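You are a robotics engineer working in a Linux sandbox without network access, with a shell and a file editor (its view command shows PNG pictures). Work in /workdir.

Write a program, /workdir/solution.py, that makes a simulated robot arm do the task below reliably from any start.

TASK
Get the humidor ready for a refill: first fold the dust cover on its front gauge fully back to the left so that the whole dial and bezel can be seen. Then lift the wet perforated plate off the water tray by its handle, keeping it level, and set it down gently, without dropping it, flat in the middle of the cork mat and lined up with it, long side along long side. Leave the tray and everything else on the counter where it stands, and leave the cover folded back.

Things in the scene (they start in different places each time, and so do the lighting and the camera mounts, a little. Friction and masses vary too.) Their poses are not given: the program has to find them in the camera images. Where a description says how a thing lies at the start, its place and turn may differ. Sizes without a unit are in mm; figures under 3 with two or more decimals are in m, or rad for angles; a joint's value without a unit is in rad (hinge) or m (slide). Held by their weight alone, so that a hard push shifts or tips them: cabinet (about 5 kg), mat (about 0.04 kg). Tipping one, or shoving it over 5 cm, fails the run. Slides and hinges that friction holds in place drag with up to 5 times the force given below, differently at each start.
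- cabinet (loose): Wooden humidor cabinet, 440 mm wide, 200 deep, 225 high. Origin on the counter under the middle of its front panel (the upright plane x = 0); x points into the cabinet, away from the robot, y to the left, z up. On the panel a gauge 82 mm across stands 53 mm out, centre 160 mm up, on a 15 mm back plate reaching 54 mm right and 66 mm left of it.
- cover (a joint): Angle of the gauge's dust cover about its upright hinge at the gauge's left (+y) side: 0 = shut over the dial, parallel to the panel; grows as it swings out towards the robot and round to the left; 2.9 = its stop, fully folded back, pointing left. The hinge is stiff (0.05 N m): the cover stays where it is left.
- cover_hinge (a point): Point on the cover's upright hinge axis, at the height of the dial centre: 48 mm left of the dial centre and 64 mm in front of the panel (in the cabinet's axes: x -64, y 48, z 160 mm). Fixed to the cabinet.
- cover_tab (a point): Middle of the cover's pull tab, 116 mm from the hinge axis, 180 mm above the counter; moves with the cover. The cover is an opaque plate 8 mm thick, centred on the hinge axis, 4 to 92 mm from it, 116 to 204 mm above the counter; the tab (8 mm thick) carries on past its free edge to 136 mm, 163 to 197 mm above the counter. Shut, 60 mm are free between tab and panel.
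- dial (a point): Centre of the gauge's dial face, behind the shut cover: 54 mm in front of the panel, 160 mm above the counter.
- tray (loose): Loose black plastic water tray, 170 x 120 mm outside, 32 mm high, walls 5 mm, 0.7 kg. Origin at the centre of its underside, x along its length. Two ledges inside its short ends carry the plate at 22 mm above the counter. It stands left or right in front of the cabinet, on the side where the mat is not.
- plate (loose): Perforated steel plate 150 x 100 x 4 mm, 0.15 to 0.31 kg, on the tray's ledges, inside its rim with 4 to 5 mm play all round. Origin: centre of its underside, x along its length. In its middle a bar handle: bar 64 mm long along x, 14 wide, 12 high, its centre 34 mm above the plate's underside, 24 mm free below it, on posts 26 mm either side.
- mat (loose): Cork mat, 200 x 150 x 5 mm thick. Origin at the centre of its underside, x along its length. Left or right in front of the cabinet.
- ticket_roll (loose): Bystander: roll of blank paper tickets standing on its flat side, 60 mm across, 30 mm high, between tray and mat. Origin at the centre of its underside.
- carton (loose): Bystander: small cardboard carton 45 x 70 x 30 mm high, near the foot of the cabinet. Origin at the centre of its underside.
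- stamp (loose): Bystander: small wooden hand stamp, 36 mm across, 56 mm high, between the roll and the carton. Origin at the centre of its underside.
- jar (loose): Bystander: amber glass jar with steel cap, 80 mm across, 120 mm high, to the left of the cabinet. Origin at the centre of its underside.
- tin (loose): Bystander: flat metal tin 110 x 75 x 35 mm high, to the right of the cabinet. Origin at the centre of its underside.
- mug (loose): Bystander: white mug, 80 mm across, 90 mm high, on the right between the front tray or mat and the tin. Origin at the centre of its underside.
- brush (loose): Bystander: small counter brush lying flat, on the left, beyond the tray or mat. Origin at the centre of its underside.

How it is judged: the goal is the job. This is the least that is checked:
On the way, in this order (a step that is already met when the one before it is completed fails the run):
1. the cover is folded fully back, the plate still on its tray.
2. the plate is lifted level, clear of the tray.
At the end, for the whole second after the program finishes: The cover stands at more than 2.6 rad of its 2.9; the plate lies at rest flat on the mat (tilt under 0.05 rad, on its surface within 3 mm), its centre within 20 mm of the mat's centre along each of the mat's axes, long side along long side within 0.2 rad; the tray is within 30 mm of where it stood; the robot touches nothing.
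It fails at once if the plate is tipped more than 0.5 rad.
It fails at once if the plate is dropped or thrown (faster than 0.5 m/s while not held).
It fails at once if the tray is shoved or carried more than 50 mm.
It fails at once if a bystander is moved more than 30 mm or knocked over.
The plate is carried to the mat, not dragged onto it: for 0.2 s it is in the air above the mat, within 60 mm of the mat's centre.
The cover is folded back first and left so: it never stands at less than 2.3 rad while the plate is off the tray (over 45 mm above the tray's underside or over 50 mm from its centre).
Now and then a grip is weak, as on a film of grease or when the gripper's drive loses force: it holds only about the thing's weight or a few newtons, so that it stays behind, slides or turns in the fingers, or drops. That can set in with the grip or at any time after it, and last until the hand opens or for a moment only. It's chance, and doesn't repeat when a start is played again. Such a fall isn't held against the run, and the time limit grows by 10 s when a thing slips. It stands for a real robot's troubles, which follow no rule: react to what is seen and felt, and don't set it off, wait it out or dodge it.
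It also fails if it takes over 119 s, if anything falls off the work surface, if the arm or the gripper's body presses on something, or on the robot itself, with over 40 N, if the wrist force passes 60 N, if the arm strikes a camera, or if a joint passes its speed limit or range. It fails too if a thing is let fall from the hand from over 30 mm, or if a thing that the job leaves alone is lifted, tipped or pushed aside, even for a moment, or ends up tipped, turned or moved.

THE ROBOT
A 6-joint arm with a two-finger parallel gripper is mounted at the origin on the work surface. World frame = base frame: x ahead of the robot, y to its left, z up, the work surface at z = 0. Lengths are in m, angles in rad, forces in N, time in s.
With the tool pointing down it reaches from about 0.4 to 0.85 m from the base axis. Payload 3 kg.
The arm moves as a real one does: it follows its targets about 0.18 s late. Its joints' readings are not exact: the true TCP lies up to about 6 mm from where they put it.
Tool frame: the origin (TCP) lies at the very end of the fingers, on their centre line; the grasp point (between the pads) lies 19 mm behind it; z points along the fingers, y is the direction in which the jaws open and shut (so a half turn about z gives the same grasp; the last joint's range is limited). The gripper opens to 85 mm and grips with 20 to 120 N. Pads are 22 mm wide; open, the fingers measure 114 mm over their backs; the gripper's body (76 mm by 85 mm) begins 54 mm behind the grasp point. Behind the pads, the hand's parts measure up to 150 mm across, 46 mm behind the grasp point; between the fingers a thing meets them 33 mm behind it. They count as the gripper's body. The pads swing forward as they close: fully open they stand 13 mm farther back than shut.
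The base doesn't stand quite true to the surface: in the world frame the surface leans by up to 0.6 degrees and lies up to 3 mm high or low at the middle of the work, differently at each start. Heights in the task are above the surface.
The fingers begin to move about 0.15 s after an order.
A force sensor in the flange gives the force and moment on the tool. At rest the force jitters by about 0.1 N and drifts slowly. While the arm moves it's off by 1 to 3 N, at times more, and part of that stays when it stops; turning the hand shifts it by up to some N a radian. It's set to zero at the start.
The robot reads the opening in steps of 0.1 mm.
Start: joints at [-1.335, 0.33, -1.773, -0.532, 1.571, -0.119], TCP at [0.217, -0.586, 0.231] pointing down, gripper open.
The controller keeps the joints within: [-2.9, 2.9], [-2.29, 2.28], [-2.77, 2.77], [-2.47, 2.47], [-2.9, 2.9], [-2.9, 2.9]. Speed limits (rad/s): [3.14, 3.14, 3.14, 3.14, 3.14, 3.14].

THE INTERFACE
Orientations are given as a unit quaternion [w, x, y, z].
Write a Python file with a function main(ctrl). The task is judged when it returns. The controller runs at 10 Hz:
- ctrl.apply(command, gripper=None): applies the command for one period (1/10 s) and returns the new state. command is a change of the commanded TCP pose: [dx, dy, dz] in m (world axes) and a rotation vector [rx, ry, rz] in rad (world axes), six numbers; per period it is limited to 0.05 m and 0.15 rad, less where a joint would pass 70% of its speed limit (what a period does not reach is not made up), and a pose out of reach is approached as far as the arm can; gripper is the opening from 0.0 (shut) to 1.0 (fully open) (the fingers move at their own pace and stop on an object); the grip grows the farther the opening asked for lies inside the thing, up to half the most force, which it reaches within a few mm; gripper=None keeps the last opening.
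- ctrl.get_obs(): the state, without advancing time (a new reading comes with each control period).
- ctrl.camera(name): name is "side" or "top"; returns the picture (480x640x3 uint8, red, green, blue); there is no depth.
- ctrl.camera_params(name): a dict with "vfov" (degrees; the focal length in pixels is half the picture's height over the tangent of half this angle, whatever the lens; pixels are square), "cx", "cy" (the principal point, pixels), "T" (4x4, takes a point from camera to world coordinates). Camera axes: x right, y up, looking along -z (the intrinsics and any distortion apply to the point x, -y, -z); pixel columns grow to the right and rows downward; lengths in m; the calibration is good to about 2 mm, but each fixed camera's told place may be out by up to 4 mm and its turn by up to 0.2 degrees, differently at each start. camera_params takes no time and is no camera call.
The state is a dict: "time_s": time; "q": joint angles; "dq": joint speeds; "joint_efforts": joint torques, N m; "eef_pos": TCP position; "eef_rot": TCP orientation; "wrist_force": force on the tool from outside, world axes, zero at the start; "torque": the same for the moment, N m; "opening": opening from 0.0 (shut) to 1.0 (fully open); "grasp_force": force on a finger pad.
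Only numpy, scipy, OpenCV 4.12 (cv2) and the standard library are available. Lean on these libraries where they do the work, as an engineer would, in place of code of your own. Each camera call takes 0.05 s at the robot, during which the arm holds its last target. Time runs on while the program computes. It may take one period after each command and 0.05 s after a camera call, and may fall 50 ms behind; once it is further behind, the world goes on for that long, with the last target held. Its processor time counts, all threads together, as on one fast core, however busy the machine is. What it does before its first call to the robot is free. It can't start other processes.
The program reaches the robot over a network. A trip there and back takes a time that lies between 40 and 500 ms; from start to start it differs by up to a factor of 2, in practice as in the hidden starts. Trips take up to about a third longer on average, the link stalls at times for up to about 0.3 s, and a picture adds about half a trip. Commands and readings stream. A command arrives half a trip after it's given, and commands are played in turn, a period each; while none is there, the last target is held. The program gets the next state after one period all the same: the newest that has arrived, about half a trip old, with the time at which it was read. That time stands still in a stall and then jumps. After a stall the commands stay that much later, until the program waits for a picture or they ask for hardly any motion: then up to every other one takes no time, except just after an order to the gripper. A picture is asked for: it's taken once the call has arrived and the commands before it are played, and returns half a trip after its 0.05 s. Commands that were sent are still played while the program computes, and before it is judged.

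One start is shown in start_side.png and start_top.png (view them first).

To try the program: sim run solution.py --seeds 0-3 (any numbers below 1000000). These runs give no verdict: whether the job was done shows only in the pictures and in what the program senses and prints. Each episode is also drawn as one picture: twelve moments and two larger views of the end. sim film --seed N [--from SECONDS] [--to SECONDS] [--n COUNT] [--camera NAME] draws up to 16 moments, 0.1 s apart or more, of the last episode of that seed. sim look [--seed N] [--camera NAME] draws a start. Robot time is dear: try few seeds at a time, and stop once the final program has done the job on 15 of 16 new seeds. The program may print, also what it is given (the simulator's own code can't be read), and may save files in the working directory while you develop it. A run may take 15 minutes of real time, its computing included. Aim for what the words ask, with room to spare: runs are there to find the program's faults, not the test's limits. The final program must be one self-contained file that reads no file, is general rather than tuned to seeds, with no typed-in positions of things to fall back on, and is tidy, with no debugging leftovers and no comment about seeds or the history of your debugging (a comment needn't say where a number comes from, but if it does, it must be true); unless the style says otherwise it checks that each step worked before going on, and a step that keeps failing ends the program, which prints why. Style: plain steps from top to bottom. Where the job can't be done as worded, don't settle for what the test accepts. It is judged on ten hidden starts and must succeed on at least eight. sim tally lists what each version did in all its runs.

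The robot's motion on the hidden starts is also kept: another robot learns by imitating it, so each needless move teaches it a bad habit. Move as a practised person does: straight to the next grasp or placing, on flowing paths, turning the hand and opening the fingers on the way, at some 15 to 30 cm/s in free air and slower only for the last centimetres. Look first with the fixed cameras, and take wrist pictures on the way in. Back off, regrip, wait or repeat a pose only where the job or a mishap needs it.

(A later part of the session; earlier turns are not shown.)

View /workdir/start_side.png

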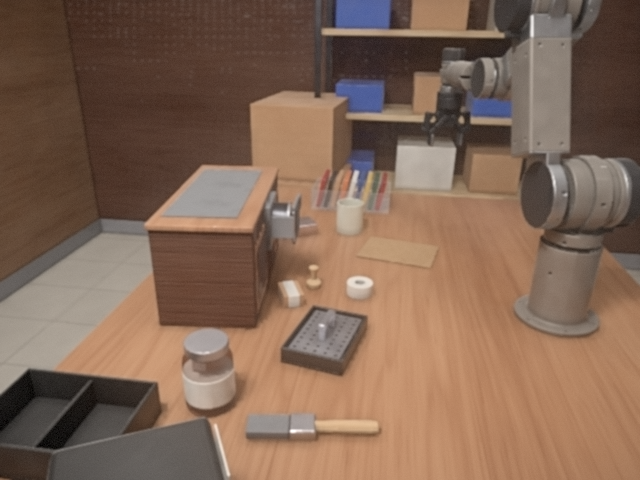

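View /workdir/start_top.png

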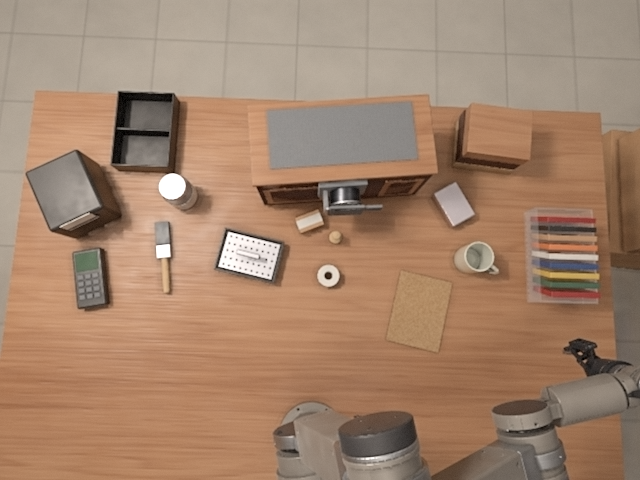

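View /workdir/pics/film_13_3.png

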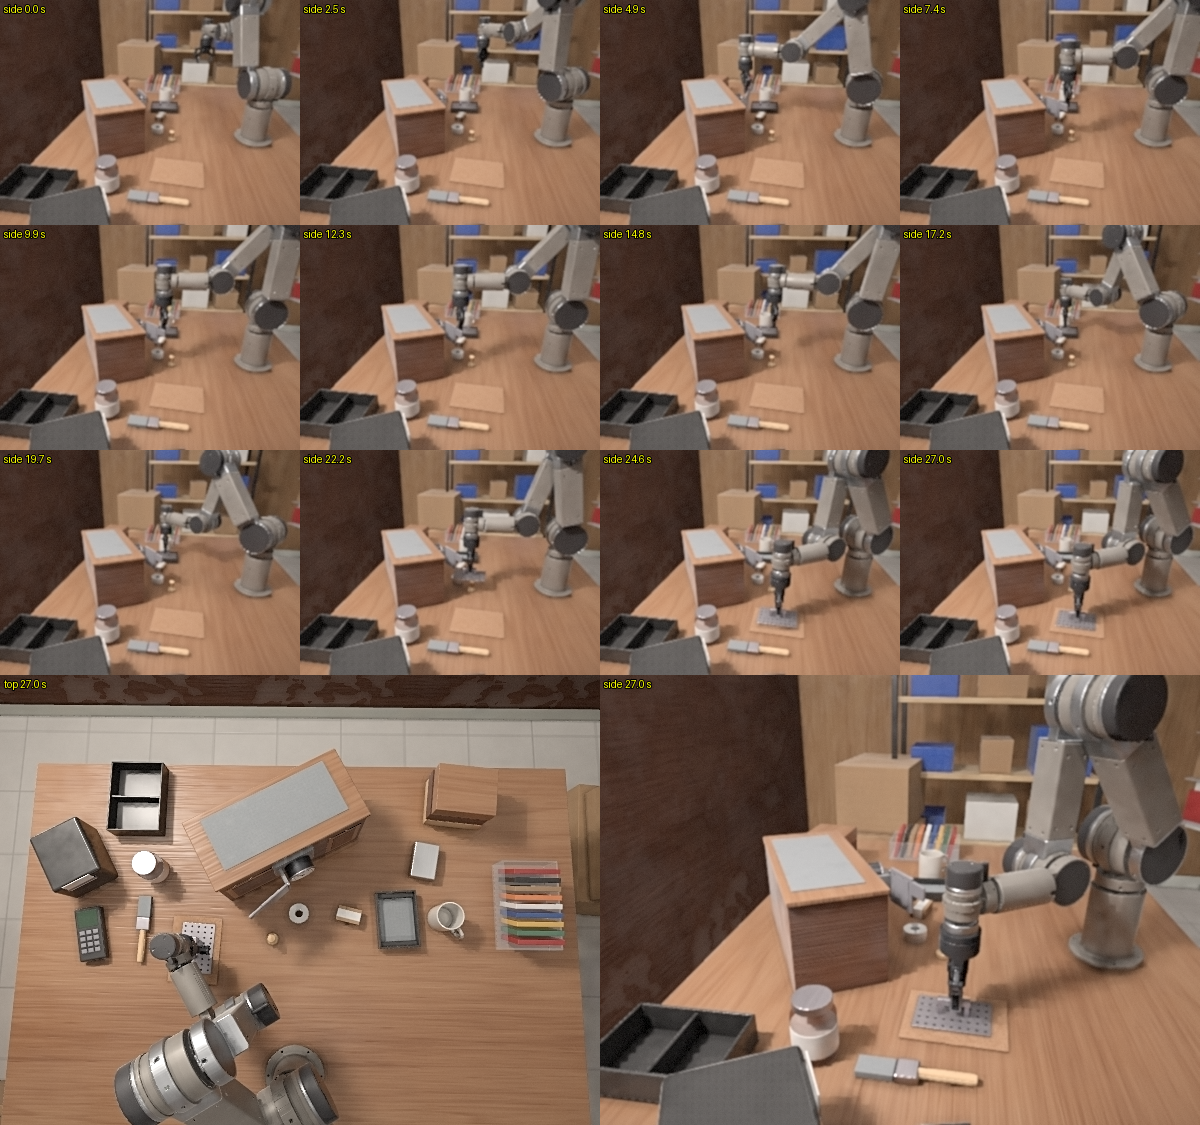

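```bash
cd /workdir; python3 - <<'E'
s=open('exp1_body.py').read()
s=s.replace("def main(ctrl):","def main(ctrl):\n    try: run(ctrl)\n    finally: pickle.dump((LOG,PICS),open('data/exp.pkl','wb'))\ndef run(ctrl):").replace("    pickle.dump((LOG,PICS,cab,pl,mat,a),open('data/exp.pkl','wb'))\n","")
s=s.replace(".03,5,.0007);",".03,2,.0003);").replace("(*mat[:2],.038,y2,.1)","(*mat[:2],.032,y2,.1)").replace("    arm=Arm(ctrl)","    print(cab,pl,mat,a);arm=Arm(ctrl)")
open('exp1_body.py','w').write(s)
E
cat vis.py exp1_body.py > exp1.py; sim run exp1.py --seeds 3; python3 pl.py | cut -c1-130
```

```text
seed 3: ran (32.78 s, 0.56 s of it while the program computed)
  peaks (forces smoothed over 0.04 s; joint_speed as a share of its limit): {'wrist_N': 21.95, 'joint_speed': 0.21}
  printed:
    [0.60083459 0.00313217 0.4935314 ] [ 0.45626659 -0.30159696  0.06233722] [ 0.3561203   0.30478442 -0.05183439] 0.0
seed 3 drawn, picture: /workdir/pics/film_14_3.png
1 run
[]
go 0.98 [ 217.6 -585.3  230.8] [-0.4 -0.5 -0.1] [-0.1 -0.3 -0.1] [ 0.  0. -0.] 85.0 0.0
go 1.04 [ 220.4 -581.5  231. ] [-3.2 -4.3 -0.3] [-0.1  0.2 -0. ] [-0.01 -0.   -0.  ] 85.0 0.0
go 1.17 [ 228.7 -570.3  231.8] [-11.6 -15.5  -1. ] [ 0.1  0.4 -0.2] [-0. -0.  0.] 85.0 0.0
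go 1.29 [ 242.7 -551.7  233. ] [-25.5 -34.1  -2.3] [-0.  -0.1 -0.1] [-0.  0.  0.] 85.0 0.0
go 1.39 [ 259.  -529.8  234.5] [-41.9 -56.   -3.7] [-0.   0.1 -0.1] [-0. -0. -0.] 79.5 0.0
go 1.49 [ 275.7 -507.4  236. ] [-58.2 -77.1  -5.5] [-0.6 -0.9 -1.2] [-0.05  0.04 -0.  ] 66.0 0.0
go 1.58 [ 292.5 -485.   237.5] [-70.5 -92.5  -7.3] [-2.1 -1.6  0.1] [-0.04  0.05 -0.01] 52.6 0.0
go 1.69 [ 309.2 -462.6  239. ] [ -76.  -101.1   -7.1] [1.3 0.1 1.3] [-0.04  0.03 -0.  ] 35.9 0.0
go 1.78 [ 326.  -440.2  240.5] [ -80.  -107.4   -7.1] [-0.3 -0.7 -0.6] [-0.02  0.02 -0.01] 21.5 0.0
go 1.87 [ 342.7 -417.8  241.9] [ -83.9 -113.1   -7.4] [-0.1 -1.4 -1.1] [-0.01  0.01  0.  ] 8.3 0.0
go 1.99 [ 359.4 -395.4  243.4] [ -80.3 -108.7   -6.9] [-0.6  0.7 -0.1] [-0.01  0.01 -0.  ] 0.0 0.0
go 2.09 [ 376.2 -373.   244.9] [ -80.4 -109.1   -6.9] [-1.1 -0.7  0.5] [-0.    0.01 -0.01] 0.0 0.0
go 2.18 [ 392.9 -350.6  246.4] [ -81.9 -111.1   -7. ] [-1.  -0.4 -1.1] [-0.    0.01 -0.  ] 0.0 0.0
go 2.26 [ 409.6 -328.2  247.9] [ -86.  -116.9   -7.3] [ 1.3  0.  -1. ] [-0.01  0.02 -0.01] 0.0 0.0
go 2.38 [ 426.4 -305.9  249.4] [ -81.5 -111.8   -6.3] [-2.1  1.   1.6] [-0.01  0.01 -0.  ] 0.0 0.0
go 2.48 [ 443.1 -283.5  250.9] [ -81.1 -112.5   -5.6] [-1.6 -1.  -0.6] [-0.    0.02 -0.01] 0.0 0.0
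go 2.59 [ 459.9 -261.1  252.4] [ -79.1 -111.3   -4.6] [ 0.3 -1.  -2.7] [-0.    0.01 -0.01] 0.0 0.0
go 2.67 [ 476.6 -238.7  253.9] [ -82.  -114.9   -5. ] [-0.2  0.8 -2.6] [ 0.    0.02 -0.  ] 0.0 0.0
go 2.77 [ 493.3 -216.3  255.4] [ -81.9 -114.9   -5. ] [-0.2 -1.2  0.2] [ 0.    0.02 -0.01] 0.0 0.0
go 2.88 [ 510.1 -193.9  256.9] [ -81.6 -113.    -6. ] [-1.6 -0.8 -0.9] [-0.    0.01 -0.01] 0.0 0.0
go 2.94 [ 526.8 -171.5  258.4] [ -90.6 -123.1   -8.1] [-2.2 -1.1 -1.8] [-0.01  0.02 -0.01] 0.0 0.0
go 3.04 [ 543.6 -149.1  259.9] [ -93.3 -123.9   -9.1] [-2.7 -2.  -1.2] [-0.01  0.03 -0.01] 0.0 0.0
go 3.18 [ 560.3 -126.7  261.4] [ -87.  -115.9   -5.5] [-2.5  0.  -1.1] [ 0.    0.03 -0.  ] 0.0 0.0
go 3.26 [ 576.5 -105.   262.4] [ -90.9 -121.2   -5.2] [-0.6 -0.2 -0.3] [-0.    0.02 -0.01] 0.0 0.0
go 3.38 [590.1 -86.7 260.8] [ -85.1 -113.5   -1.8] [-2.4 -0.9 -0.5] [-0.    0.03 -0.  ] 0.0 0.0
go 3.49 [598.  -76.3 253.5] [-73.5 -98.1   7.4] [-2.3 -0.9  0.3] [-0.    0.02 -0.  ] 0.0 0.0
go 3.58 [600.4 -73.  240.9] [-62.  -82.8  21.3] [-3.4  0.4  0.6] [ 0.01  0.02 -0.  ] 0.0 0.0
go 3.69 [600.7 -72.6 226.2] [-43.1 -57.5  37.7] [-0.8  0.3  0.6] [ 0.    0.02 -0.  ] 0.0 0.0
go 3.78 [600.7 -72.6 211.3] [-29.  -38.6  53. ] [-0.5 -0.2  1.1] [ 0.02  0.   -0.01] 0.0 0.0
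go 3.87 [600.3 -72.9 196.7] [-18.3 -23.6  65.4] [-1.7  0.8  0.2] [ 0.04 -0.02 -0.  ] 0.0 0.0
go 3.97 [597.6 -74.9 184.5] [-8.1 -8.9 69.2] [-1.8 -0.4  0.9] [0.04 0.   0.  ] 0.0 0.0
go 4.05 [589.7 -80.3 177.5] [ 5.9  1.9 69. ] [-2.2 -0.6  0.3] [0.03 0.01 0.  ] 0.0 0.0
go 4.15 [576.5 -87.9 175.3] [24.5 12.3 62.1] [-0.7 -0.5 -0.1] [ 0.01  0.   -0.  ] 0.0 0.0
go 4.29 [560.5 -94.8 175. ] [41.8 20.7 42.3] [-0.2 -0.2  0.7] [0.02 0.01 0.  ] 0.0 0.0
go 4.38 [543.4 -99.5 175. ] [58.2 25.5 29.8] [-1.9 -1.  -0.1] [-0.01  0.   -0.  ] 0.0 0.0
go 4.47 [ 525.7 -101.4  175. ] [73.4 28.1 20.1] [-0.7  0.8  0.6] [ 0.06 -0.03  0.01] 0.0 0.0
go 4.58 [ 507.9 -100.7  175. ] [83.7 24.3 10.4] [0.  1.5 2.8] [ 0.17 -0.25 -0.01] 0.0 0.8
go 4.69 [490.5 -97.2 175. ] [87.  14.1  2.2] [1.  1.1 1.6] [ 0.2  -0.25 -0.02] 0.0 0.8
go 4.78 [473.8 -91.2 175. ] [90.4  2.5  0.6] [0.3 0.2 0.3] [ 0.28 -0.26 -0.02] 0.0 0.8
go 4.88 [458.2 -82.6 175. ] [ 89.8 -10.5   0.1] [ 0.4  2.5 -0.6] [ 0.26 -0.29 -0.03] 0.0 0.8
go 4.98 [444.1 -71.8 175. ] [ 86.8 -23.6  -0. ] [ 0.4  1.2 -1.1] [ 0.24 -0.33 -0.04] 0.0 0.9
go 5.09 [431.7 -59.  175. ] [ 80.2 -36.    0.1] [ 0.7 -0.7 -0.5] [ 0.17 -0.36 -0.04] 0.0 0.9
go 5.19 [421.5 -44.5 175. ] [ 73.3 -47.5   0.2] [0.8 0.2 0.5] [ 0.11 -0.38 -0.04] 0.0 0.8
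go 5.28 [413.6 -28.5 175. ] [ 67.3 -59.    0.4] [ 1.5 -0.3 -1.2] [ 0.07 -0.37 -0.03] -0.0 0.8
go 5.39 [408.3 -11.6 175. ] [ 54.1 -69.3   0.6] [ 0.9 -0.7  0.5] [-0.03 -0.35 -0.02] -0.0 0.8
go 5.47 [405.5   6.  175. ] [ 46.1 -80.3   0.7] [ 0.2 -0.3 -1.2] [-0.04 -0.35 -0.02] -0.0 0.8
go 5.56 [405.5  23.7 175. ] [ 34.4 -87.4   0.7] [ 1.9 -1.6 -1.4] [-0.08 -0.34 -0.02] -0.0 0.7
go 5.67 [408.1  41.3 175. ] [ 20.5 -90.3   1.2] [-0.1 -1.5 -0.2] [-0.17 -0.28 -0.01] -0.0 0.7
go 5.77 [412.9  57.5 175. ] [  7.9 -91.4   1.8] [-0.8 -2.  -1. ] [-0.26 -0.17 -0.02] -0.0 0.8
go 5.87 [417.8  69.7 175. ] [ -2.4 -87.4   2.4] [-0.9 -0.9 -1.6] [-0.31 -0.13 -0.03] -0.0 0.8
go 5.96 [420.6  75.7 175. ] [ -8.1 -77.8   2.8] [-0.1 -2.2 -1.2] [-0.32 -0.18 -0.03] -0.0 0.8
go 6.08 [421.4  77.2 175. ] [-10.1 -59.    3. ] [ 0.  -3.2 -0. ] [-0.34 -0.23 -0.02] -0.0 0.8
go 6.12 [421.5  77.3 175. ] [-10.5 -51.9   3. ] [ 0.5 -3.7  0. ] [-0.34 -0.21 -0.03] -0.0 0.8
go 6.28 [421.5  77.3 175. ] [ -9.2 -26.4   1.2] [-1.3 -1.2 -0.4] [-0.32 -0.1  -0.02] -0.0 0.7
go 6.36 [421.5  77.3 175. ] [ -6.6 -16.2   0.8] [-1.  -0.7 -0.5] [-0.29 -0.07 -0.01] -0.0 0.7
go 6.49 [421.5  77.3 175. ] [-3.2 -6.1  0.4] [-1.4 -2.1 -0.1] [-0.27 -0.04 -0.01] -0.0 0.6
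go 6.58 [421.5  77.3 175. ] [-1.8 -2.9  0.4] [-1.5 -1.6  0.4] [-0.28 -0.04 -0.01] -0.0 0.6
go 6.68 [421.5  77.3 175. ] [-1.  -1.3  0.4] [-1.8 -1.5  0.1] [-0.28 -0.02 -0.01] -0.0 0.6
go 6.72 [421.5  77.3 175. ] [-0.8 -1.   0.4] [-1.2 -1.8  0. ] [-0.28 -0.03 -0.01] -0.0 0.6
stop 6.89 [422.2  77.5 175. ] [-1.1 -0.6  0.4] [-1.7 -2.1 -0.2] [-0.26  0.02 -0.01] -0.0 0.6
stop 6.97 [422.8  77.7 175. ] [-1.7 -0.7  0.4] [-1.9 -1.8  0. ] [-0.25  0.03 -0.01] -0.0 0.6
stop 7.08 [423.5  77.9 175. ] [-2.3 -0.8  0.4] [-2.3 -2.  -0.1] [-0.24  0.06 -0.  ] -0.0 0.6
stop 7.17 [424.2  78.  175. ] [-2.9 -1.   0.4] [-2.6 -1.9 -0.3] [-0.22  0.07  0.  ] -0.0 0.6
stop 7.27 [424.9  78.2 175. ] [-3.4 -1.1  0.4] [-2.7 -1.4 -0.1] [-0.16  0.18  0.  ] -0.0 0.6
stop 7.32 [425.6  78.4 175. ] [-3.9 -1.2  0.4] [-3.7 -1.  -0.1] [-0.08  0.28  0.02] -0.0 0.6
stop 7.49 [426.2  78.6 175. ] [-3.7 -1.1  0.3] [-3.7 -0.9 -0.1] [-0.05  0.33  0.02] 0.0 0.6
stop 7.58 [426.9  78.7 175. ] [-3.8 -1.1  0.3] [-3.5 -1.  -0.3] [-0.06  0.32  0.02] 0.0 0.6
stop 7.67 [427.6  78.9 175. ] [-3.9 -1.2  0.3] [-3.9 -0.9 -0.5] [-0.06  0.33  0.02] 0.0 0.6
stop 7.77 [428.3  79.1 175. ] [-3.6 -1.2  0.6] [-3.6 -0.7 -0.4] [-0.06  0.33  0.02] 0.0 0.6
stop 7.88 [428.9  79.3 175. ] [-3.5 -1.2  0.6] [-3.7 -0.8  0.2] [-0.05  0.33  0.02] 0.0 0.6
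stop 7.94 [429.6  79.4 175. ] [-3.8 -1.2  0.5] [-4.  -0.6  0. ] [-0.05  0.33  0.02] 0.0 0.6
stop 8.04 [430.3  79.6 175. ] [-3.9 -1.2  0.5] [-3.8 -0.5  0. ] [-0.05  0.33  0.03] 0.0 0.6
stop 8.17 [431.   79.8 175. ] [-3.7 -1.2  0.5] [-3.8 -0.6 -0.4] [-0.04  0.34  0.02] 0.0 0.7
stop 8.26 [431.7  80.  175. ] [-3.8 -1.2  0.5] [-4.4 -0.3  0. ] [-0.05  0.34  0.03] 0.0 0.7
stop 8.36 [432.3  80.1 175. ] [-3.7 -1.2  0.6] [-3.5 -0.7 -0.7] [-0.07  0.31  0.02] 0.0 0.6
stop 8.47 [433.   80.3 175. ] [-3.5 -1.2  0.7] [-3.8 -0.7 -0.2] [-0.05  0.34  0.02] 0.0 0.7
stop 8.56 [433.7  80.5 175. ] [-3.6 -1.2  0.7] [-3.5 -0.4 -0.7] [-0.04  0.34  0.03] 0.0 0.7
stop 8.68 [434.4  80.7 175. ] [-3.4 -1.2  0.7] [-3.8 -0.1 -0.2] [-0.04  0.35  0.03] 0.0 0.7
stop 8.77 [435.   80.8 175. ] [-3.6 -1.2  0.7] [-4.  -0.1 -0.3] [-0.03  0.34  0.03] 0.0 0.7
stop 8.88 [435.7  81.  175. ] [-3.5 -1.2  0.6] [-4.1 -0.6 -0.3] [-0.03  0.35  0.03] 0.0 0.7
stop 8.95 [436.4  81.2 175. ] [-3.7 -1.2  0.6] [-4.  -0.3 -0. ] [-0.03  0.35  0.03] 0.0 0.7
stop 9.02 [437.1  81.4 175. ] [-4.  -1.3  0.6] [-3.6 -0.4 -0.4] [-0.03  0.35  0.03] 0.0 0.7
stop 9.12 [437.7  81.5 175. ] [-4.  -1.3  0.6] [-3.5 -0.5 -0.5] [-0.03  0.35  0.02] 0.0 0.7
stop 9.27 [438.4  81.7 175. ] [-3.7 -1.2  0.5] [-4.2 -0.3 -0.2] [-0.03  0.35  0.03] 0.0 0.7
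stop 9.32 [439.1  81.9 175. ] [-3.9 -1.3  0.5] [-4.3 -0.6 -0.1] [-0.03  0.36  0.02] 0.0 0.7
stop 9.45 [439.8  82.1 175. ] [-3.8 -1.2  0.5] [-4.2 -0.8  0.1] [-0.03  0.36  0.02] 0.0 0.7
stop 9.59 [440.5  82.2 175. ] [-3.5 -1.2  0.5] [-4.2 -0.6  0.2] [-0.03  0.36  0.03] 0.0 0.7
stop 9.68 [441.1  82.4 175. ] [-3.6 -1.2  0.5] [-4.  -0.4 -0.1] [-0.03  0.35  0.03] 0.0 0.7
stop 9.79 [441.8  82.6 175. ] [-3.5 -1.2  0.5] [-4.1 -0.1 -0.1] [-0.02  0.35  0.02] 0.0 0.7
stop 9.89 [442.5  82.8 175. ] [-3.5 -1.2  0.5] [-3.9 -0.5 -0. ] [-0.02  0.36  0.03] 0.0 0.7
stop 9.99 [443.2  82.9 175. ] [-3.5 -1.2  0.5] [-4.  -0.4 -0.6] [-0.02  0.35  0.03] 0.0 0.7
stop 10.06 [443.8  83.1 175. ] [-3.8 -1.2  0.5] [-4.1  0.  -0.1] [-0.02  0.36  0.02] 0.0 0.7
stop 10.18 [444.5  83.3 175. ] [-3.7 -1.2  0.5] [-4.1 -0.3 -0. ] [-0.01  0.36  0.03] 0.0 0.7
stop 10.28 [445.2  83.5 175. ] [-3.6 -1.2  0.5] [-4.  -0.8  0.1] [-0.02  0.36  0.03] 0.0 0.7
stop 10.39 [445.9  83.7 175. ] [-3.5 -1.2  0.5] [-4.1 -0.1 -0.3] [-0.01  0.37  0.02] 0.0 0.7
stop 10.48 [446.6  83.8 175. ] [-3.6 -1.2  0.5] [-4.6 -0.4 -0.4] [-0.01  0.37  0.03] 0.0 0.7
stop 10.56 [447.2  84.  175. ] [-3.8 -1.2  0.5] [-4.1  0.1 -0.2] [-0.    0.37  0.03] 0.0 0.7
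stop 10.68 [447.9  84.2 175. ] [-3.6 -1.2  0.5] [-4.2 -0.3 -0.6] [-0.01  0.38  0.03] 0.0 0.7
stop 10.79 [448.6  84.4 175. ] [-3.5 -1.2  0.5] [-4.4 -0.  -0.5] [-0.01  0.37  0.03] 0.0 0.7
stop 10.89 [449.3  84.5 175. ] [-3.5 -1.2  0.5] [-4.  -0.4 -0.5] [-0.01  0.37  0.03] 0.0 0.7
stop 10.97 [449.9  84.7 175. ] [-3.6 -1.2  0.5] [-3.8 -0.4 -0.3] [-0.01  0.38  0.02] 0.0 0.7
stop 11.06 [450.6  84.9 175. ] [-3.7 -1.2  0.6] [-4.4 -0.1  0. ] [-0.    0.38  0.01] 0.0 0.8
stop 11.18 [451.3  85.1 175. ] [-3.6 -1.2  0.6] [-4.1 -0.2 -0.5] [-0.    0.39  0.03] 0.0 0.8
stop 11.28 [452.   85.2 175. ] [-3.5 -1.2  0.6] [-4.2 -0.3 -0.7] [-0.    0.4   0.02] 0.0 0.8
stop 11.38 [452.7  85.4 175. ] [-3.5 -1.2  0.6] [-4.1  0.1 -0.3] [-0.    0.41  0.02] 0.0 0.8
stop 11.45 [453.3  85.6 175. ] [-3.9 -1.2  0.5] [-12.   -0.5   2.8] [-0.05  1.74  0.09] 0.0 3.8
stop 11.55 [453.3  85.6 175. ] [-3.4 -1.   0.4] [-15.   -0.8   5.2] [-0.03  2.31  0.13] 0.0 5.0
stop 11.68 [453.3  85.6 175. ] [-2.5 -0.6  0.4] [-15.7  -0.5   5.1] [0.06 2.42 0.13] 0.0 5.0
stop 11.78 [453.3  85.6 175. ] [-1.8 -0.4  0.4] [-16.1  -0.    4.9] [0.14 2.45 0.14] 0.0 4.9
stop 11.88 [453.3  85.6 175. ] [-1.2 -0.2  0.4] [-15.2   0.    4.7] [0.1  2.39 0.13] 0.0 4.9
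stop 11.98 [453.3  85.6 175. ] [-0.7 -0.1  0.4] [-14.9   0.6   4.4] [0.14 2.4  0.14] 0.0 4.8
stop 12.06 [453.3  85.6 175. ] [-0.5 -0.   0.4] [-15.4   0.3   4.8] [0.15 2.41 0.14] 0.0 4.8
stop 12.14 [453.3  85.6 175. ] [-0.4  0.   0.4] [-15.3   0.3   4.6] [0.15 2.41 0.14] 0.0 4.9
stop 12.22 [453.3  85.6 175. ] [-0.4  0.   0.4] [-15.6   0.2   4.5] [0.14 2.42 0.13] 0.0 4.9
toplate 13.34 [452.9  85.5 175. ] [0.2 0.1 0.4] [-15.5   0.3   4.6] [0.14 2.43 0.14] 0.0 4.9
toplate 13.44 [449.6  84.6 175. ] [3.4 1.  0.4] [-15.2   0.4   4.5] [0.15 2.43 0.13] 0.0 4.9
toplate 13.53 [440.   82.1 175. ] [13.1  3.5  0.4] [-15.4   0.3   4.5] [0.14 2.43 0.14] 0.0 4.9
toplate 13.63 [423.8  77.9 175. ] [29.2  7.7  0.4] [-15.4   0.6   4.5] [0.14 2.43 0.14] 0.0 4.9
toplate 13.73 [405.5  72.6 174.9] [47.5 13.1  0.5] [-15.5   0.3   4.8] [0.15 2.43 0.14] 0.0 4.9
toplate 13.87 [390.3  64.4 174.3] [62.5 21.2  1.4] [-7.4 -1.  -1.2] [-0.09  1.03  0.05] 0.0 2.3
toplate 13.97 [383.2  49.8 172.5] [62.5 35.6  3.5] [-1.6  1.7 -0.8] [ 0.08 -0.01 -0.  ] 0.0 0.0
toplate 14.04 [384.4  28.8 169.5] [53.4 55.   6.6] [-2.4  1.6  0. ] [ 0.02 -0.   -0.01] 0.0 0.0
toplate 14.12 [389.1   5.1 165.9] [37.4 75.4 11.2] [-3.1  1.1 -0.2] [0.02 0.01 0.  ] 0.0 0.0
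toplate 14.23 [394.4 -19.1 162.3] [17.1 93.  16.3] [-1.5 -0.2 -0.8] [0.04 0.05 0.  ] 0.0 0.0
toplate 14.37 [399.7 -43.2 158.7] [ -3.  103.   18.6] [-1.4  0.6  0.7] [ 0.05  0.06 -0.  ] 0.0 0.0
toplate 14.46 [405.  -67.4 155.1] [-13.7 112.9  18.8] [-1.7  2.1  0.5] [0.04 0.05 0.  ] 0.0 0.0
toplate 14.55 [410.3 -91.5 151.5] [-19.1 119.6  20.8] [-2.1  0.8  0.3] [0.04 0.05 0.  ] 0.0 0.0
toplate 14.68 [ 415.6 -115.7  147.8] [-20.3 116.4  21.2] [-1.5 -1.2 -0.6] [0.02 0.01 0.  ] 0.0 0.0
toplate 14.73 [ 420.9 -139.9  144.2] [-24.6 127.7  21.4] [-2.   0.9  1.1] [-0.02  0.01  0.  ] 0.0 0.0
toplate 14.83 [ 426.2 -164.   140.6] [-27.5 131.3  20.1] [-3.1 -0.7  0.1] [0.02 0.03 0.  ] 0.0 0.0
toplate 14.93 [ 431.4 -188.2  137. ] [-27.8 133.4  20.5] [-3.1 -0.1  0.5] [0.01 0.02 0.01] 0.0 0.0
toplate 14.93 [ 436.7 -212.4  133.4] [-33.1 157.6  24.2] [-3.1 -0.1  0.5] [0.01 0.02 0.01] 0.0 0.0
toplate 15.16 [ 442.  -236.5  129.7] [-26.3 128.9  20.1] [-0.7  0.9  2.2] [0.01 0.02 0.01] 0.0 0.0
toplate 15.28 [ 447.2 -260.4  126.2] [-25.4 125.4  19.8] [-2.7 -1.  -0.3] [-0.04 -0.01  0.01] 0.0 0.0
toplate 15.32 [ 451.9 -281.5  123. ] [-28.5 139.1  21.8] [-2.3 -0.2 -0.6] [-0.04 -0.    0.  ] 0.0 0.0
toplate 15.43 [ 454.9 -295.4  120.9] [-28.2 135.7  21.2] [-1.5  1.6  0.2] [0.03 0.03 0.01] 0.0 0.0
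toplate 15.55 [ 456.1 -300.6  120.1] [-23.8 116.2  18.4] [-0.1  0.9 -1.3] [0.02 0.03 0.  ] 0.0 0.0
toplate 15.67 [ 456.3 -301.6  120. ] [-18.   90.9  14.7] [0.3 1.8 0.3] [0.02 0.02 0.01] 0.0 0.0
toplate 15.78 [ 456.3 -301.6  120. ] [-11.9  65.4  11.5] [-0.8  0.4 -1.1] [0.   0.01 0.  ] 0.0 0.0
toplate 15.87 [ 456.3 -301.6  119.8] [-6.6 44.3  9.7] [-1.1 -0.5 -1. ] [-0.02  0.02  0.01] 0.0 0.0
toplate 15.96 [ 456.3 -301.6  118.1] [-2.4 26.3  9.5] [-0.7 -0.8 -0.5] [-0.03  0.    0.01] 0.0 0.0
toplate 16.07 [ 456.3 -301.6  113.1] [ 0.  11.6 11.5] [-3.   0.1 -2. ] [-0.03  0.01 -0.01] 0.0 0.0
toplate 16.18 [ 456.3 -301.6  104.8] [ 0.5  5.  17.9] [-0.9 -0.5 -0.8] [-0.01  0.01  0.  ] 0.0 0.0
toplate 16.22 [ 456.3 -301.6   95. ] [ 0.5  3.4 27.2] [-0.8  0.   0.4] [-0.    0.01  0.  ] 0.0 0.0
toplate 16.30 [ 456.3 -301.6   85. ] [ 0.5  1.5 36.3] [-1.2  0.1  0.7] [-0.    0.02 -0.  ] 7.0 0.0
toplate 16.44 [ 456.3 -301.6   75. ] [-0.7  1.1 41.8] [-1.9  0.5  0. ] [ 0.01  0.02 -0.  ] 28.2 0.0
toplate 16.57 [ 456.3 -301.6   65. ] [ 1.  -0.9 46.7] [-1.4  0.1  0.8] [0.   0.02 0.  ] 46.3 0.0
toplate 16.66 [ 456.3 -301.6   55.3] [ 2.2 -2.1 51.3] [-1.4 -0.3  1.2] [-0.02  0.   -0.  ] 46.7 0.0
toplate 16.77 [ 456.3 -301.6   47.2] [ 1.8 -1.9 48.3] [-0.9 -0.2 -0.3] [-0.    0.02 -0.01] 46.7 0.0
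toplate 16.86 [ 456.3 -301.6   42.6] [ 1.8 -1.9 44.9] [-1.3  0.6 -0.2] [0.01 0.01 0.  ] 46.7 0.0
toplate 16.97 [ 456.3 -301.6   41.2] [ 1.8 -1.9 35.6] [-1.4  0.5  1. ] [-0.    0.01  0.  ] 46.7 0.0
toplate 17.06 [ 456.3 -301.6   41. ] [ 1.8 -1.9 26.8] [-1.3  0.8  0.9] [ 0.01  0.01 -0.  ] 46.7 0.0
toplate 17.17 [ 456.3 -301.6   41. ] [ 1.7 -1.8 16.8] [-0.8  0.7 -1.4] [ 0.    0.01 -0.  ] 46.7 0.0
toplate 17.27 [ 456.3 -301.6   41. ] [ 1.1 -1.2  9.3] [-0.8 -0.6 -1.5] [ 0.    0.01 -0.  ] 46.7 0.0
toplate 17.38 [ 456.3 -301.6   41. ] [ 0.6 -0.8  4.3] [-1.  -0.5 -0.1] [0.   0.01 0.  ] 46.7 0.0
toplate 17.48 [ 456.3 -301.6   41. ] [ 0.3 -0.6  2.1] [-1.2 -0.1 -0.2] [ 0.01  0.01 -0.  ] 46.7 0.0
close 17.57 [ 456.3 -301.6   41. ] [ 0.2 -0.5  1.2] [-1.5  0.2  0. ] [-0.    0.02  0.  ] 46.7 0.0
close 17.65 [ 456.3 -301.6   41. ] [ 0.1 -0.4  1. ] [-1.  -0.1  0. ] [ 0.    0.01 -0.  ] 46.7 0.0
close 17.73 [ 456.3 -301.6   41. ] [ 0.1 -0.4  0.8] [-1.2  0.1 -0. ] [0.   0.01 0.  ] 46.7 0.0
close 17.83 [ 456.3 -301.6   41. ] [ 0.  -0.3  0.7] [-1.3  0.1  0.2] [-0.    0.01  0.  ] 46.7 0.0
close 17.95 [ 456.3 -301.6   41. ] [-0.  -0.3  0.6] [-1.3  0.2  0.1] [0.01 0.01 0.01] 46.7 0.0
close 18.06 [ 456.3 -301.6   41. ] [-0.  -0.3  0.6] [-1.3  0.1 -0. ] [ 0.    0.01 -0.  ] 33.6 0.0
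close 18.17 [ 456.3 -301.6   41. ] [ 0.  -0.2  0.6] [-0.8  0.1 -0. ] [0.02 0.   0.  ] 17.4 0.0
close 18.24 [ 456.3 -301.6   41. ] [ 0.2 -0.3  0.8] [-1.3 -0.1  1.7] [0.01 0.1  0.01] 12.6 61.4
close 18.30 [ 456.3 -301.6   41. ] [ 0.2 -0.3  0.8] [-1.2  0.1  1.4] [-0.    0.06  0.01] 12.6 61.4
close 18.46 [ 456.3 -301.6   41. ] [ 0.2 -0.3  0.8] [-1.3  0.   1.6] [0.01 0.05 0.02] 12.6 61.4
carry 19.56 [ 456.3 -301.6   41.3] [ 0.2 -0.3  0.5] [-1.2 -0.1  1.8] [0.01 0.06 0.01] 12.6 61.4
carry 19.65 [ 456.3 -301.6   43.3] [ 0.2 -0.3 -1.5] [-1.1 -0.2  1.8] [0.   0.06 0.01] 12.6 61.4
carry 19.76 [ 456.3 -301.6   49.3] [ 0.2 -0.3 -7.5] [-1.1 -0.2  1.5] [0.01 0.06 0.02] 12.6 61.4
carry 19.85 [ 456.3 -301.6   59.3] [  0.2  -0.3 -17.5] [-1.2 -0.4  1.7] [0.   0.06 0.01] 12.6 61.4
carry 19.95 [ 456.3 -301.6   71. ] [  0.2  -0.3 -29.2] [-1.2 -0.1  1.7] [0.01 0.06 0.02] 12.6 61.4
carry 20.05 [ 456.2 -300.9   82.6] [  0.3  -1.1 -40.9] [-1.  -0.3  1.6] [-0.01  0.04  0.02] 12.6 61.4
carry 20.14 [ 455.6 -296.2   92.4] [  0.4  -5.3 -48.5] [-1.7 -0.3 -4.6] [ 0.01  0.03 -0.01] 12.6 60.9
carry 20.24 [ 454. -283.   98.] [  1.9 -18.5 -47. ] [-1.4 -0.2 -4.3] [-0.    0.02 -0.  ] 12.6 60.9
carry 20.32 [ 451.5 -261.8   99.8] [  4.3 -39.5 -40.7] [-1.6  0.6 -3.9] [-0.01  0.02 -0.01] 12.6 60.9
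carry 20.46 [ 448.6 -237.5  100. ] [  6.5 -63.2 -27. ] [-1.  -0.8 -3.8] [0.   0.02 0.  ] 12.6 60.9
carry 20.52 [ 445.6 -212.7  100. ] [  9.3 -87.8 -19.6] [-0.  -0.7 -2.3] [-0.07 -0.06 -0.  ] 12.6 60.9
carry 20.66 [ 442.6 -187.8  100. ] [   9.9 -105.2   -8.2] [-1.3 -2.4 -3.2] [-0.1   0.02 -0.  ] 12.6 60.8
carry 20.75 [ 439.6 -163.   100. ] [  11.1 -116.2   -4.1] [-1.9 -2.7 -2. ] [-0.09 -0.01 -0.01] 12.6 60.8
carry 20.84 [ 436.6 -138.2  100. ] [  10.7 -121.4   -3.9] [-1.1 -1.7 -2.2] [-0.01  0.07 -0.  ] 12.6 60.8
carry 20.90 [ 433.6 -113.4  100. ] [  12.3 -133.2   -3.2] [-1.6 -0.3 -1.3] [-0.03  0.   -0.  ] 12.6 60.8
carry 21.02 [430.6 -88.5 100. ] [  12.2 -128.5   -2.4] [-2.4  0.2 -3.9] [-0.03  0.01 -0.  ] 12.6 60.8
carry 21.12 [427.7 -63.7 100. ] [  12.5 -128.9   -2.2] [-0.6  0.3 -2.7] [-0.01  0.01 -0.  ] 12.6 60.9
carry 21.26 [424.6 -38.9 100. ] [  11.9 -120.8   -2.1] [-1.5  1.  -3.5] [-0.01  0.01 -0.01] 12.6 60.9
carry 21.32 [421.3 -14.1 100. ] [  13.6 -131.2   -2. ] [-1.2  0.5 -4.3] [-0.01  0.01 -0.  ] 12.6 60.9
carry 21.46 [417.3  10.5 100. ] [  13.6 -120.8   -2. ] [-1.4  1.3 -1.9] [-0.01  0.01 -0.01] 12.6 60.9
carry 21.56 [412.6  35.  100. ] [  15.6 -120.6   -2. ] [-2.5  0.8 -2. ] [-0.01  0.01 -0.  ] 12.6 60.9
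carry 21.66 [407.5  59.5 100. ] [  17.8 -120.3   -1.9] [-2.3 -0.6 -2.1] [-0.01  0.   -0.  ] 12.6 60.9
carry 21.73 [402.4  84.  100. ] [  21.  -128.4   -1.9] [-0.6 -0.7 -0.7] [-0.01 -0.   -0.  ] 12.6 60.9
carry 21.85 [397.3 108.5 100. ] [  21.9 -122.1   -1.9] [ 0.7 -0.7 -2.4] [ 0.   -0.02  0.  ] 12.6 60.9
carry 21.94 [392.1 132.9 100. ] [  23.4 -124.    -1.9] [-2.1  0.4 -2.3] [-0.01 -0.   -0.  ] 12.6 60.9
carry 22.05 [387.  157.4 100. ] [  23.7 -122.    -1.9] [ 0.1  0.4 -4.9] [ 0.01  0.   -0.  ] 12.6 60.9
carry 22.16 [381.9 181.9 100. ] [  23.8 -120.1   -1.9] [-0.9 -1.  -5. ] [-0.  0.  0.] 12.6 60.9
carry 22.26 [376.8 206.3 100. ] [  24.  -120.2   -1.9] [-2.1  0.7 -1.9] [-0.   -0.02 -0.  ] 12.6 60.9
carry 22.33 [371.6 230.8 100. ] [  24.8 -126.5   -1.8] [-3.9  1.2 -2.3] [ 0.   -0.02 -0.  ] 12.6 60.9
carry 22.46 [366.5 255.2 100. ] [  22.2 -120.7   -1. ] [-3.5  0.1 -1.5] [ 0.    0.06 -0.01] 12.6 60.9
carry 22.56 [361.7 277.9  99.3] [  23.5 -119.1    1.7] [-0.7 -0.3 -2.8] [ 0.01 -0.02 -0.01] 12.6 60.9
carry 22.60 [358.2 294.9  96.2] [  25.  -126.     4.8] [-0.6 -0.8 -1.3] [ 0.01  0.01 -0.01] 12.6 60.9
carry 22.69 [356.5 302.8  89.4] [  22.2 -111.6   11.6] [-1.1 -1.  -0.9] [ 0.01  0.01 -0.  ] 12.6 60.9
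carry 22.86 [356.1 304.7  80.2] [ 14.6 -73.2  20.9] [-0.8 -0.7 -3.8] [ 0.02  0.01 -0.  ] 12.6 60.9
carry 22.96 [356.1 304.8  70.2] [ 10.  -50.4  30.3] [-1.3 -0.6 -0.9] [ 0.05  0.02 -0.01] 12.6 60.9
carry 23.06 [356.1 304.8  60.2] [  5.8 -31.   38.3] [-1.4  1.4 -2.4] [ 0.11 -0.01 -0.01] 12.6 60.9
carry 23.14 [356.1 304.8  50.3] [  1.6 -20.2  42.8] [-1.5 -0.7 -2.8] [ 0.04  0.1  -0.  ] 12.6 60.9
carry 23.21 [356.1 304.8  41.3] [  0.1 -14.   47.4] [-0.9  0.4 -1.7] [ 0.09  0.01 -0.01] 12.6 60.9
carry 23.29 [356.1 304.8  35.1] [-0.8 -9.4 47.2] [-0.8  0.2 -2.5] [ 0.06  0.01 -0.  ] 12.6 60.9
carry 23.45 [356.1 304.8  32.5] [-1.  -6.  35.6] [-1.   1.1 -2.8] [0.03 0.01 0.  ] 12.6 60.9
carry 23.56 [356.1 304.8  32. ] [-0.5 -5.  26.1] [-0.7  1.  -2.5] [0.02 0.   0.  ] 12.6 60.9
carry 23.66 [356.1 304.8  32. ] [-0.3 -4.7 17.2] [-0.7  0.2 -2.2] [0.03 0.   0.  ] 12.6 60.9
carry 23.74 [356.1 304.8  32. ] [-0.4 -4.7 10.8] [-0.9  0.3 -2.9] [-0.  0. -0.] 12.6 60.9
carry 23.86 [356.1 304.8  32. ] [-1.1 -4.1  4.5] [-1.7  0.2 -3.4] [-0.05  0.09 -0.  ] 12.6 60.9
carry 23.93 [356.1 304.8  32. ] [-0.9 -3.1  2.6] [-1.2  0.9 -2.4] [ 0.02  0.   -0.  ] 12.6 60.9
carry 24.04 [356.1 304.8  32. ] [-0.5 -1.8  1.2] [-0.7  0.3 -2.5] [0.02 0.   0.  ] 12.6 60.9
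carry 24.16 [356.1 304.8  32. ] [-0.4 -1.   0.7] [-1.2 -0.4 -3.1] [ 0.01  0.01 -0.01] 12.6 60.9
down 24.22 [356.1 304.8  31.7] [-0.4 -0.8  0.9] [-1.4 -0.2 -2.9] [ 0.01  0.01 -0.  ] 12.6 60.9
down 24.32 [356.1 304.8  31.4] [-0.3 -0.5  1.1] [-1.1 -0.1 -2.7] [ 0.01  0.01 -0.  ] 12.6 60.9
down 24.45 [356.1 304.8  31.1] [-0.2 -0.4  1.4] [-1.3 -0.3 -2.8] [ 0.01  0.01 -0.  ] 12.6 60.9
down 24.53 [356.1 304.8  30.8] [-0.2 -0.3  1.7] [-1.1  0.1 -2.5] [ 0.01  0.01 -0.  ] 12.6 60.9
down 24.65 [356.1 304.8  30.5] [-0.1 -0.3  1.9] [-1.   0.  -2.7] [ 0.01  0.02 -0.01] 12.6 60.9
down 24.73 [356.1 304.8  30.2] [-0.1 -0.3  2. ] [-1.3 -0.2 -2.7] [ 0.01  0.01 -0.01] 12.6 60.9
down 24.82 [356.1 304.8  29.9] [-0.1 -0.3  2.1] [-1.3  0.1 -2.9] [ 0.02  0.01 -0.  ] 12.6 60.9
down 24.93 [356.1 304.8  29.6] [-0.1 -0.3  2.1] [-1.4  0.1 -2.8] [0.01 0.02 0.  ] 12.6 60.9
down 25.06 [356.1 304.8  29.3] [-0.1 -0.3  2. ] [-1.3  0.6 -2.7] [0.02 0.01 0.  ] 12.6 60.9
down 25.13 [356.1 304.8  29. ] [-0.1 -0.3  2.1] [-1.2  0.3 -2.8] [ 0.02  0.02 -0.  ] 12.6 60.9
down 25.23 [356.1 304.8  28.7] [-0.1 -0.3  2.1] [-1.2  0.5 -2.8] [0.02 0.02 0.  ] 12.6 60.9
down 25.32 [356.1 304.8  28.4] [-0.  -0.3  2.1] [-1.4  0.4 -2.4] [ 0.02  0.02 -0.  ] 12.6 60.9
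down 25.45 [356.1 304.8  28.1] [-0.1 -0.3  2.1] [-1.2  0.3 -2.5] [ 0.02  0.01 -0.  ] 12.6 60.9
down 25.54 [356.1 304.8  27.8] [-0.1 -0.3  2.1] [-1.2  0.1 -2.6] [ 0.02  0.02 -0.01] 12.6 60.9
down 25.58 [356.1 304.8  27.5] [-0.  -0.3  2.3] [-1.4  0.2 -2.8] [0.01 0.02 0.  ] 12.6 60.9
down 25.73 [356.1 304.8  27.2] [-0.  -0.3  2.2] [-1.5  0.1 -2.7] [ 0.01  0.02 -0.  ] 12.6 60.9
down 25.86 [356.1 304.8  26.9] [-0.1 -0.3  2.1] [-1.  -0.2 -2.6] [ 0.02  0.01 -0.  ] 12.6 60.9
down 25.96 [356.1 304.8  26.6] [-0.  -0.3  2.1] [-1.4 -0.3 -3. ] [0.01 0.01 0.  ] 12.6 60.9
down 26.04 [356.1 304.8  26.3] [-0.  -0.3  2.1] [-1.1  0.  -2.8] [ 0.02  0.02 -0.01] 12.6 60.9
down 26.11 [356.1 304.8  26. ] [-0.  -0.3  2.2] [-1.3  0.3 -2.7] [ 0.01  0.01 -0.  ] 12.6 60.9
down 26.25 [356.1 304.8  25.7] [-0.  -0.3  2.1] [-1.1  0.3 -2.6] [ 0.01  0.02 -0.  ] 12.6 60.9
down 26.36 [356.1 304.8  25.4] [-0.  -0.3  2.1] [-1.1  0.2 -2.9] [0.01 0.01 0.  ] 12.6 60.9
down 26.46 [356.1 304.8  25.1] [-0.  -0.3  2.1] [-1.   0.2 -2.7] [ 0.01  0.01 -0.  ] 12.6 60.9
down 26.56 [356.1 304.8  24.8] [-0.  -0.3  2.1] [-1.4  0.2 -2.7] [0.01 0.01 0.  ] 12.6 60.9
down 26.66 [356.1 304.8  24.5] [-0.  -0.3  2.1] [-1.1  0.4 -2.4] [ 0.01  0.01 -0.  ] 12.6 60.9
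down 26.76 [356.1 304.8  24.2] [-0.  -0.3  2.1] [-1.   0.2 -2.9] [ 0.02  0.01 -0.  ] 12.6 60.9
down 26.86 [356.1 304.8  23.9] [-0.1 -0.3  2.1] [-1.3  0.  -2.7] [ 0.01  0.01 -0.  ] 12.6 60.9
down 26.90 [356.1 304.8  23.6] [-0.  -0.3  2.2] [-1.5  0.  -2.4] [0.02 0.01 0.  ] 12.6 60.9
down 27.06 [356.1 304.8  23.3] [ 0.1 -0.2  2.2] [-1.3 -0.7 -0.2] [-0.02  0.02  0.  ] 12.6 61.2
down 27.15 [356.1 304.8  23.3] [ 0.1 -0.2  2. ] [-1.8 -1.3  1.7] [-0.06  0.07  0.  ] 12.6 61.4
down 27.21 [356.1 304.8  23.3] [ 0.2 -0.1  1.9] [-2.  -1.7  3.4] [-0.09  0.11  0.01] 12.6 61.6
down 27.36 [356.1 304.8  23.3] [0.4 0.  1.8] [-5.3 -2.7 12.2] [-0.26  0.75  0.01] 12.6 62.8
down 27.39 [356.1 304.8  23.3] [0.5 0.1 1.8] [-6.  -2.4 14. ] [-0.31  0.83  0.01] 12.6 63.0
down 27.56 [356.1 304.8  23.3] [0.8 0.3 1.8] [-7.3 -3.4 18.4] [-0.47  1.12  0.01] 12.6 63.7
down 27.62 [356.1 304.8  23.3] [0.8 0.3 1.8] [-7.4 -3.9 19.2] [-0.49  1.15  0.01] 12.6 63.8
down 27.73 [356.1 304.8  23.3] [0.8 0.3 1.8] [-7.7 -4.1 20. ] [-0.51  1.18  0.01] 12.6 63.8
down 27.86 [356.1 304.8  23.3] [0.9 0.3 1.8] [-7.7 -4.2 20.1] [-0.52  1.2   0.01] 12.6 63.9
open 27.94 [356.1 304.8  23.3] [0.9 0.3 1.8] [-8.1 -4.1 20.1] [-0.55  1.23  0.01] 12.6 63.9
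open 28.02 [356.1 304.8  23.3] [0.9 0.3 1.8] [-8.  -4.3 20.5] [-0.55  1.24  0.01] 12.6 63.9
open 28.12 [356.1 304.8  23.3] [0.9 0.3 1.8] [-8.1 -4.5 20.2] [-0.55  1.25  0.01] 12.6 63.9
open 28.19 [356.1 304.8  23.3] [0.9 0.3 1.8] [-8.1 -4.3 20.5] [-0.56  1.25  0.02] 12.6 63.9
open 28.35 [356.1 304.8  23.3] [0.8 0.3 1.7] [-1.   0.6 -0.3] [ 0.17 -0.04  0.02] 14.0 7.2
open 28.43 [356.1 304.8  23.3] [0.6 0.2 1.3] [-1.1  0.1  0.2] [ 0.01  0.01 -0.01] 24.5 0.0
open 28.53 [356.1 304.8  23.3] [0.6 0.1 1.1] [-1.3 -0.  -0.1] [0.   0.01 0.  ] 40.6 0.0
open 28.61 [356.1 304.8  23.3] [0.6 0.1 1.1] [-1.1  0.1 -0.2] [ 0.01  0.01 -0.  ] 42.5 0.0
open 28.76 [356.1 304.8  23.7] [0.6 0.1 0.8] [-1.4  0.1  0.1] [0.01 0.01 0.  ] 42.5 0.0
open 28.80 [356.1 304.8  26.2] [ 0.6  0.1 -1.7] [-1.3 -0.   0. ] [ 0.01  0.01 -0.  ] 42.5 0.0
open 28.93 [356.1 304.8  33.7] [ 0.5  0.1 -9.2] [-1.3 -0.1 -0.3] [ 0.01  0.01 -0.  ] 42.5 0.0
open 29.05 [356.1 304.8  46.2] [  0.6   0.1 -21.7] [-1.4  0.3 -0.3] [ 0.01  0.01 -0.  ] 42.5 0.0
open 29.15 [356.1 304.8  60.8] [  0.5   0.1 -36.4] [-1.3  0.  -0.2] [ 0.01  0.01 -0.  ] 42.5 0.0
open 29.26 [356.1 304.8  75.8] [ -0.6  -0.6 -52.5] [-1.3  0.1 -0.6] [ 0.01  0.02 -0.  ] 42.5 0.0
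open 29.35 [356.1 304.8  90.8] [ -0.4  -0.5 -64.2] [-0.8 -0.7 -0.6] [ 0.01  0.01 -0.  ] 42.5 0.0
open 29.46 [356.1 304.8 105.5] [  0.7   0.2 -69.4] [-1.5  0.6 -0.4] [ 0.01  0.01 -0.  ] 42.5 0.0
open 29.53 [356.1 304.8 118.4] [  1.1   0.4 -73.7] [-2.3 -0.  -0.9] [ 0.01  0.01 -0.01] 42.5 0.0
open 29.65 [356.1 304.8 126.6] [  0.6   0.1 -66.9] [-1.4  0.3 -2.3] [ 0.01  0.01 -0.  ] 42.5 0.0
open 29.74 [356.1 304.8 129.5] [ -0.9  -0.8 -57.8] [-1.5  0.3 -1.9] [-0.02  0.07  0.  ] 42.5 0.0
open 29.84 [356.1 304.8 130. ] [ -1.1  -0.9 -44. ] [-0.8 -0.3 -1.1] [ 0.02  0.02 -0.01] 42.5 0.0
open 29.93 [356.1 304.8 130. ] [ -1.1  -0.9 -31. ] [ 0.1 -0.5  0.3] [0.01 0.01 0.  ] 42.5 0.0
open 30.06 [356.1 304.8 130. ] [ -1.1  -0.9 -16.4] [-0.5  0.7 -0.3] [ 0.01  0.01 -0.  ] 42.5 0.0
open 30.13 [356.1 304.8 130. ] [ -1.2  -1.  -10.3] [-0.5  0.1 -0.3] [ 0.01  0.02 -0.  ] 42.5 0.0
open 30.23 [356.1 304.8 130. ] [-1.1 -0.9 -5.1] [-1.6 -0.  -0. ] [0.01 0.02 0.  ] 42.5 0.0
open 30.35 [356.1 304.8 130. ] [-0.7 -0.7 -1.9] [-1.4 -0.3 -0.4] [0.02 0.02 0.  ] 42.5 0.0
```

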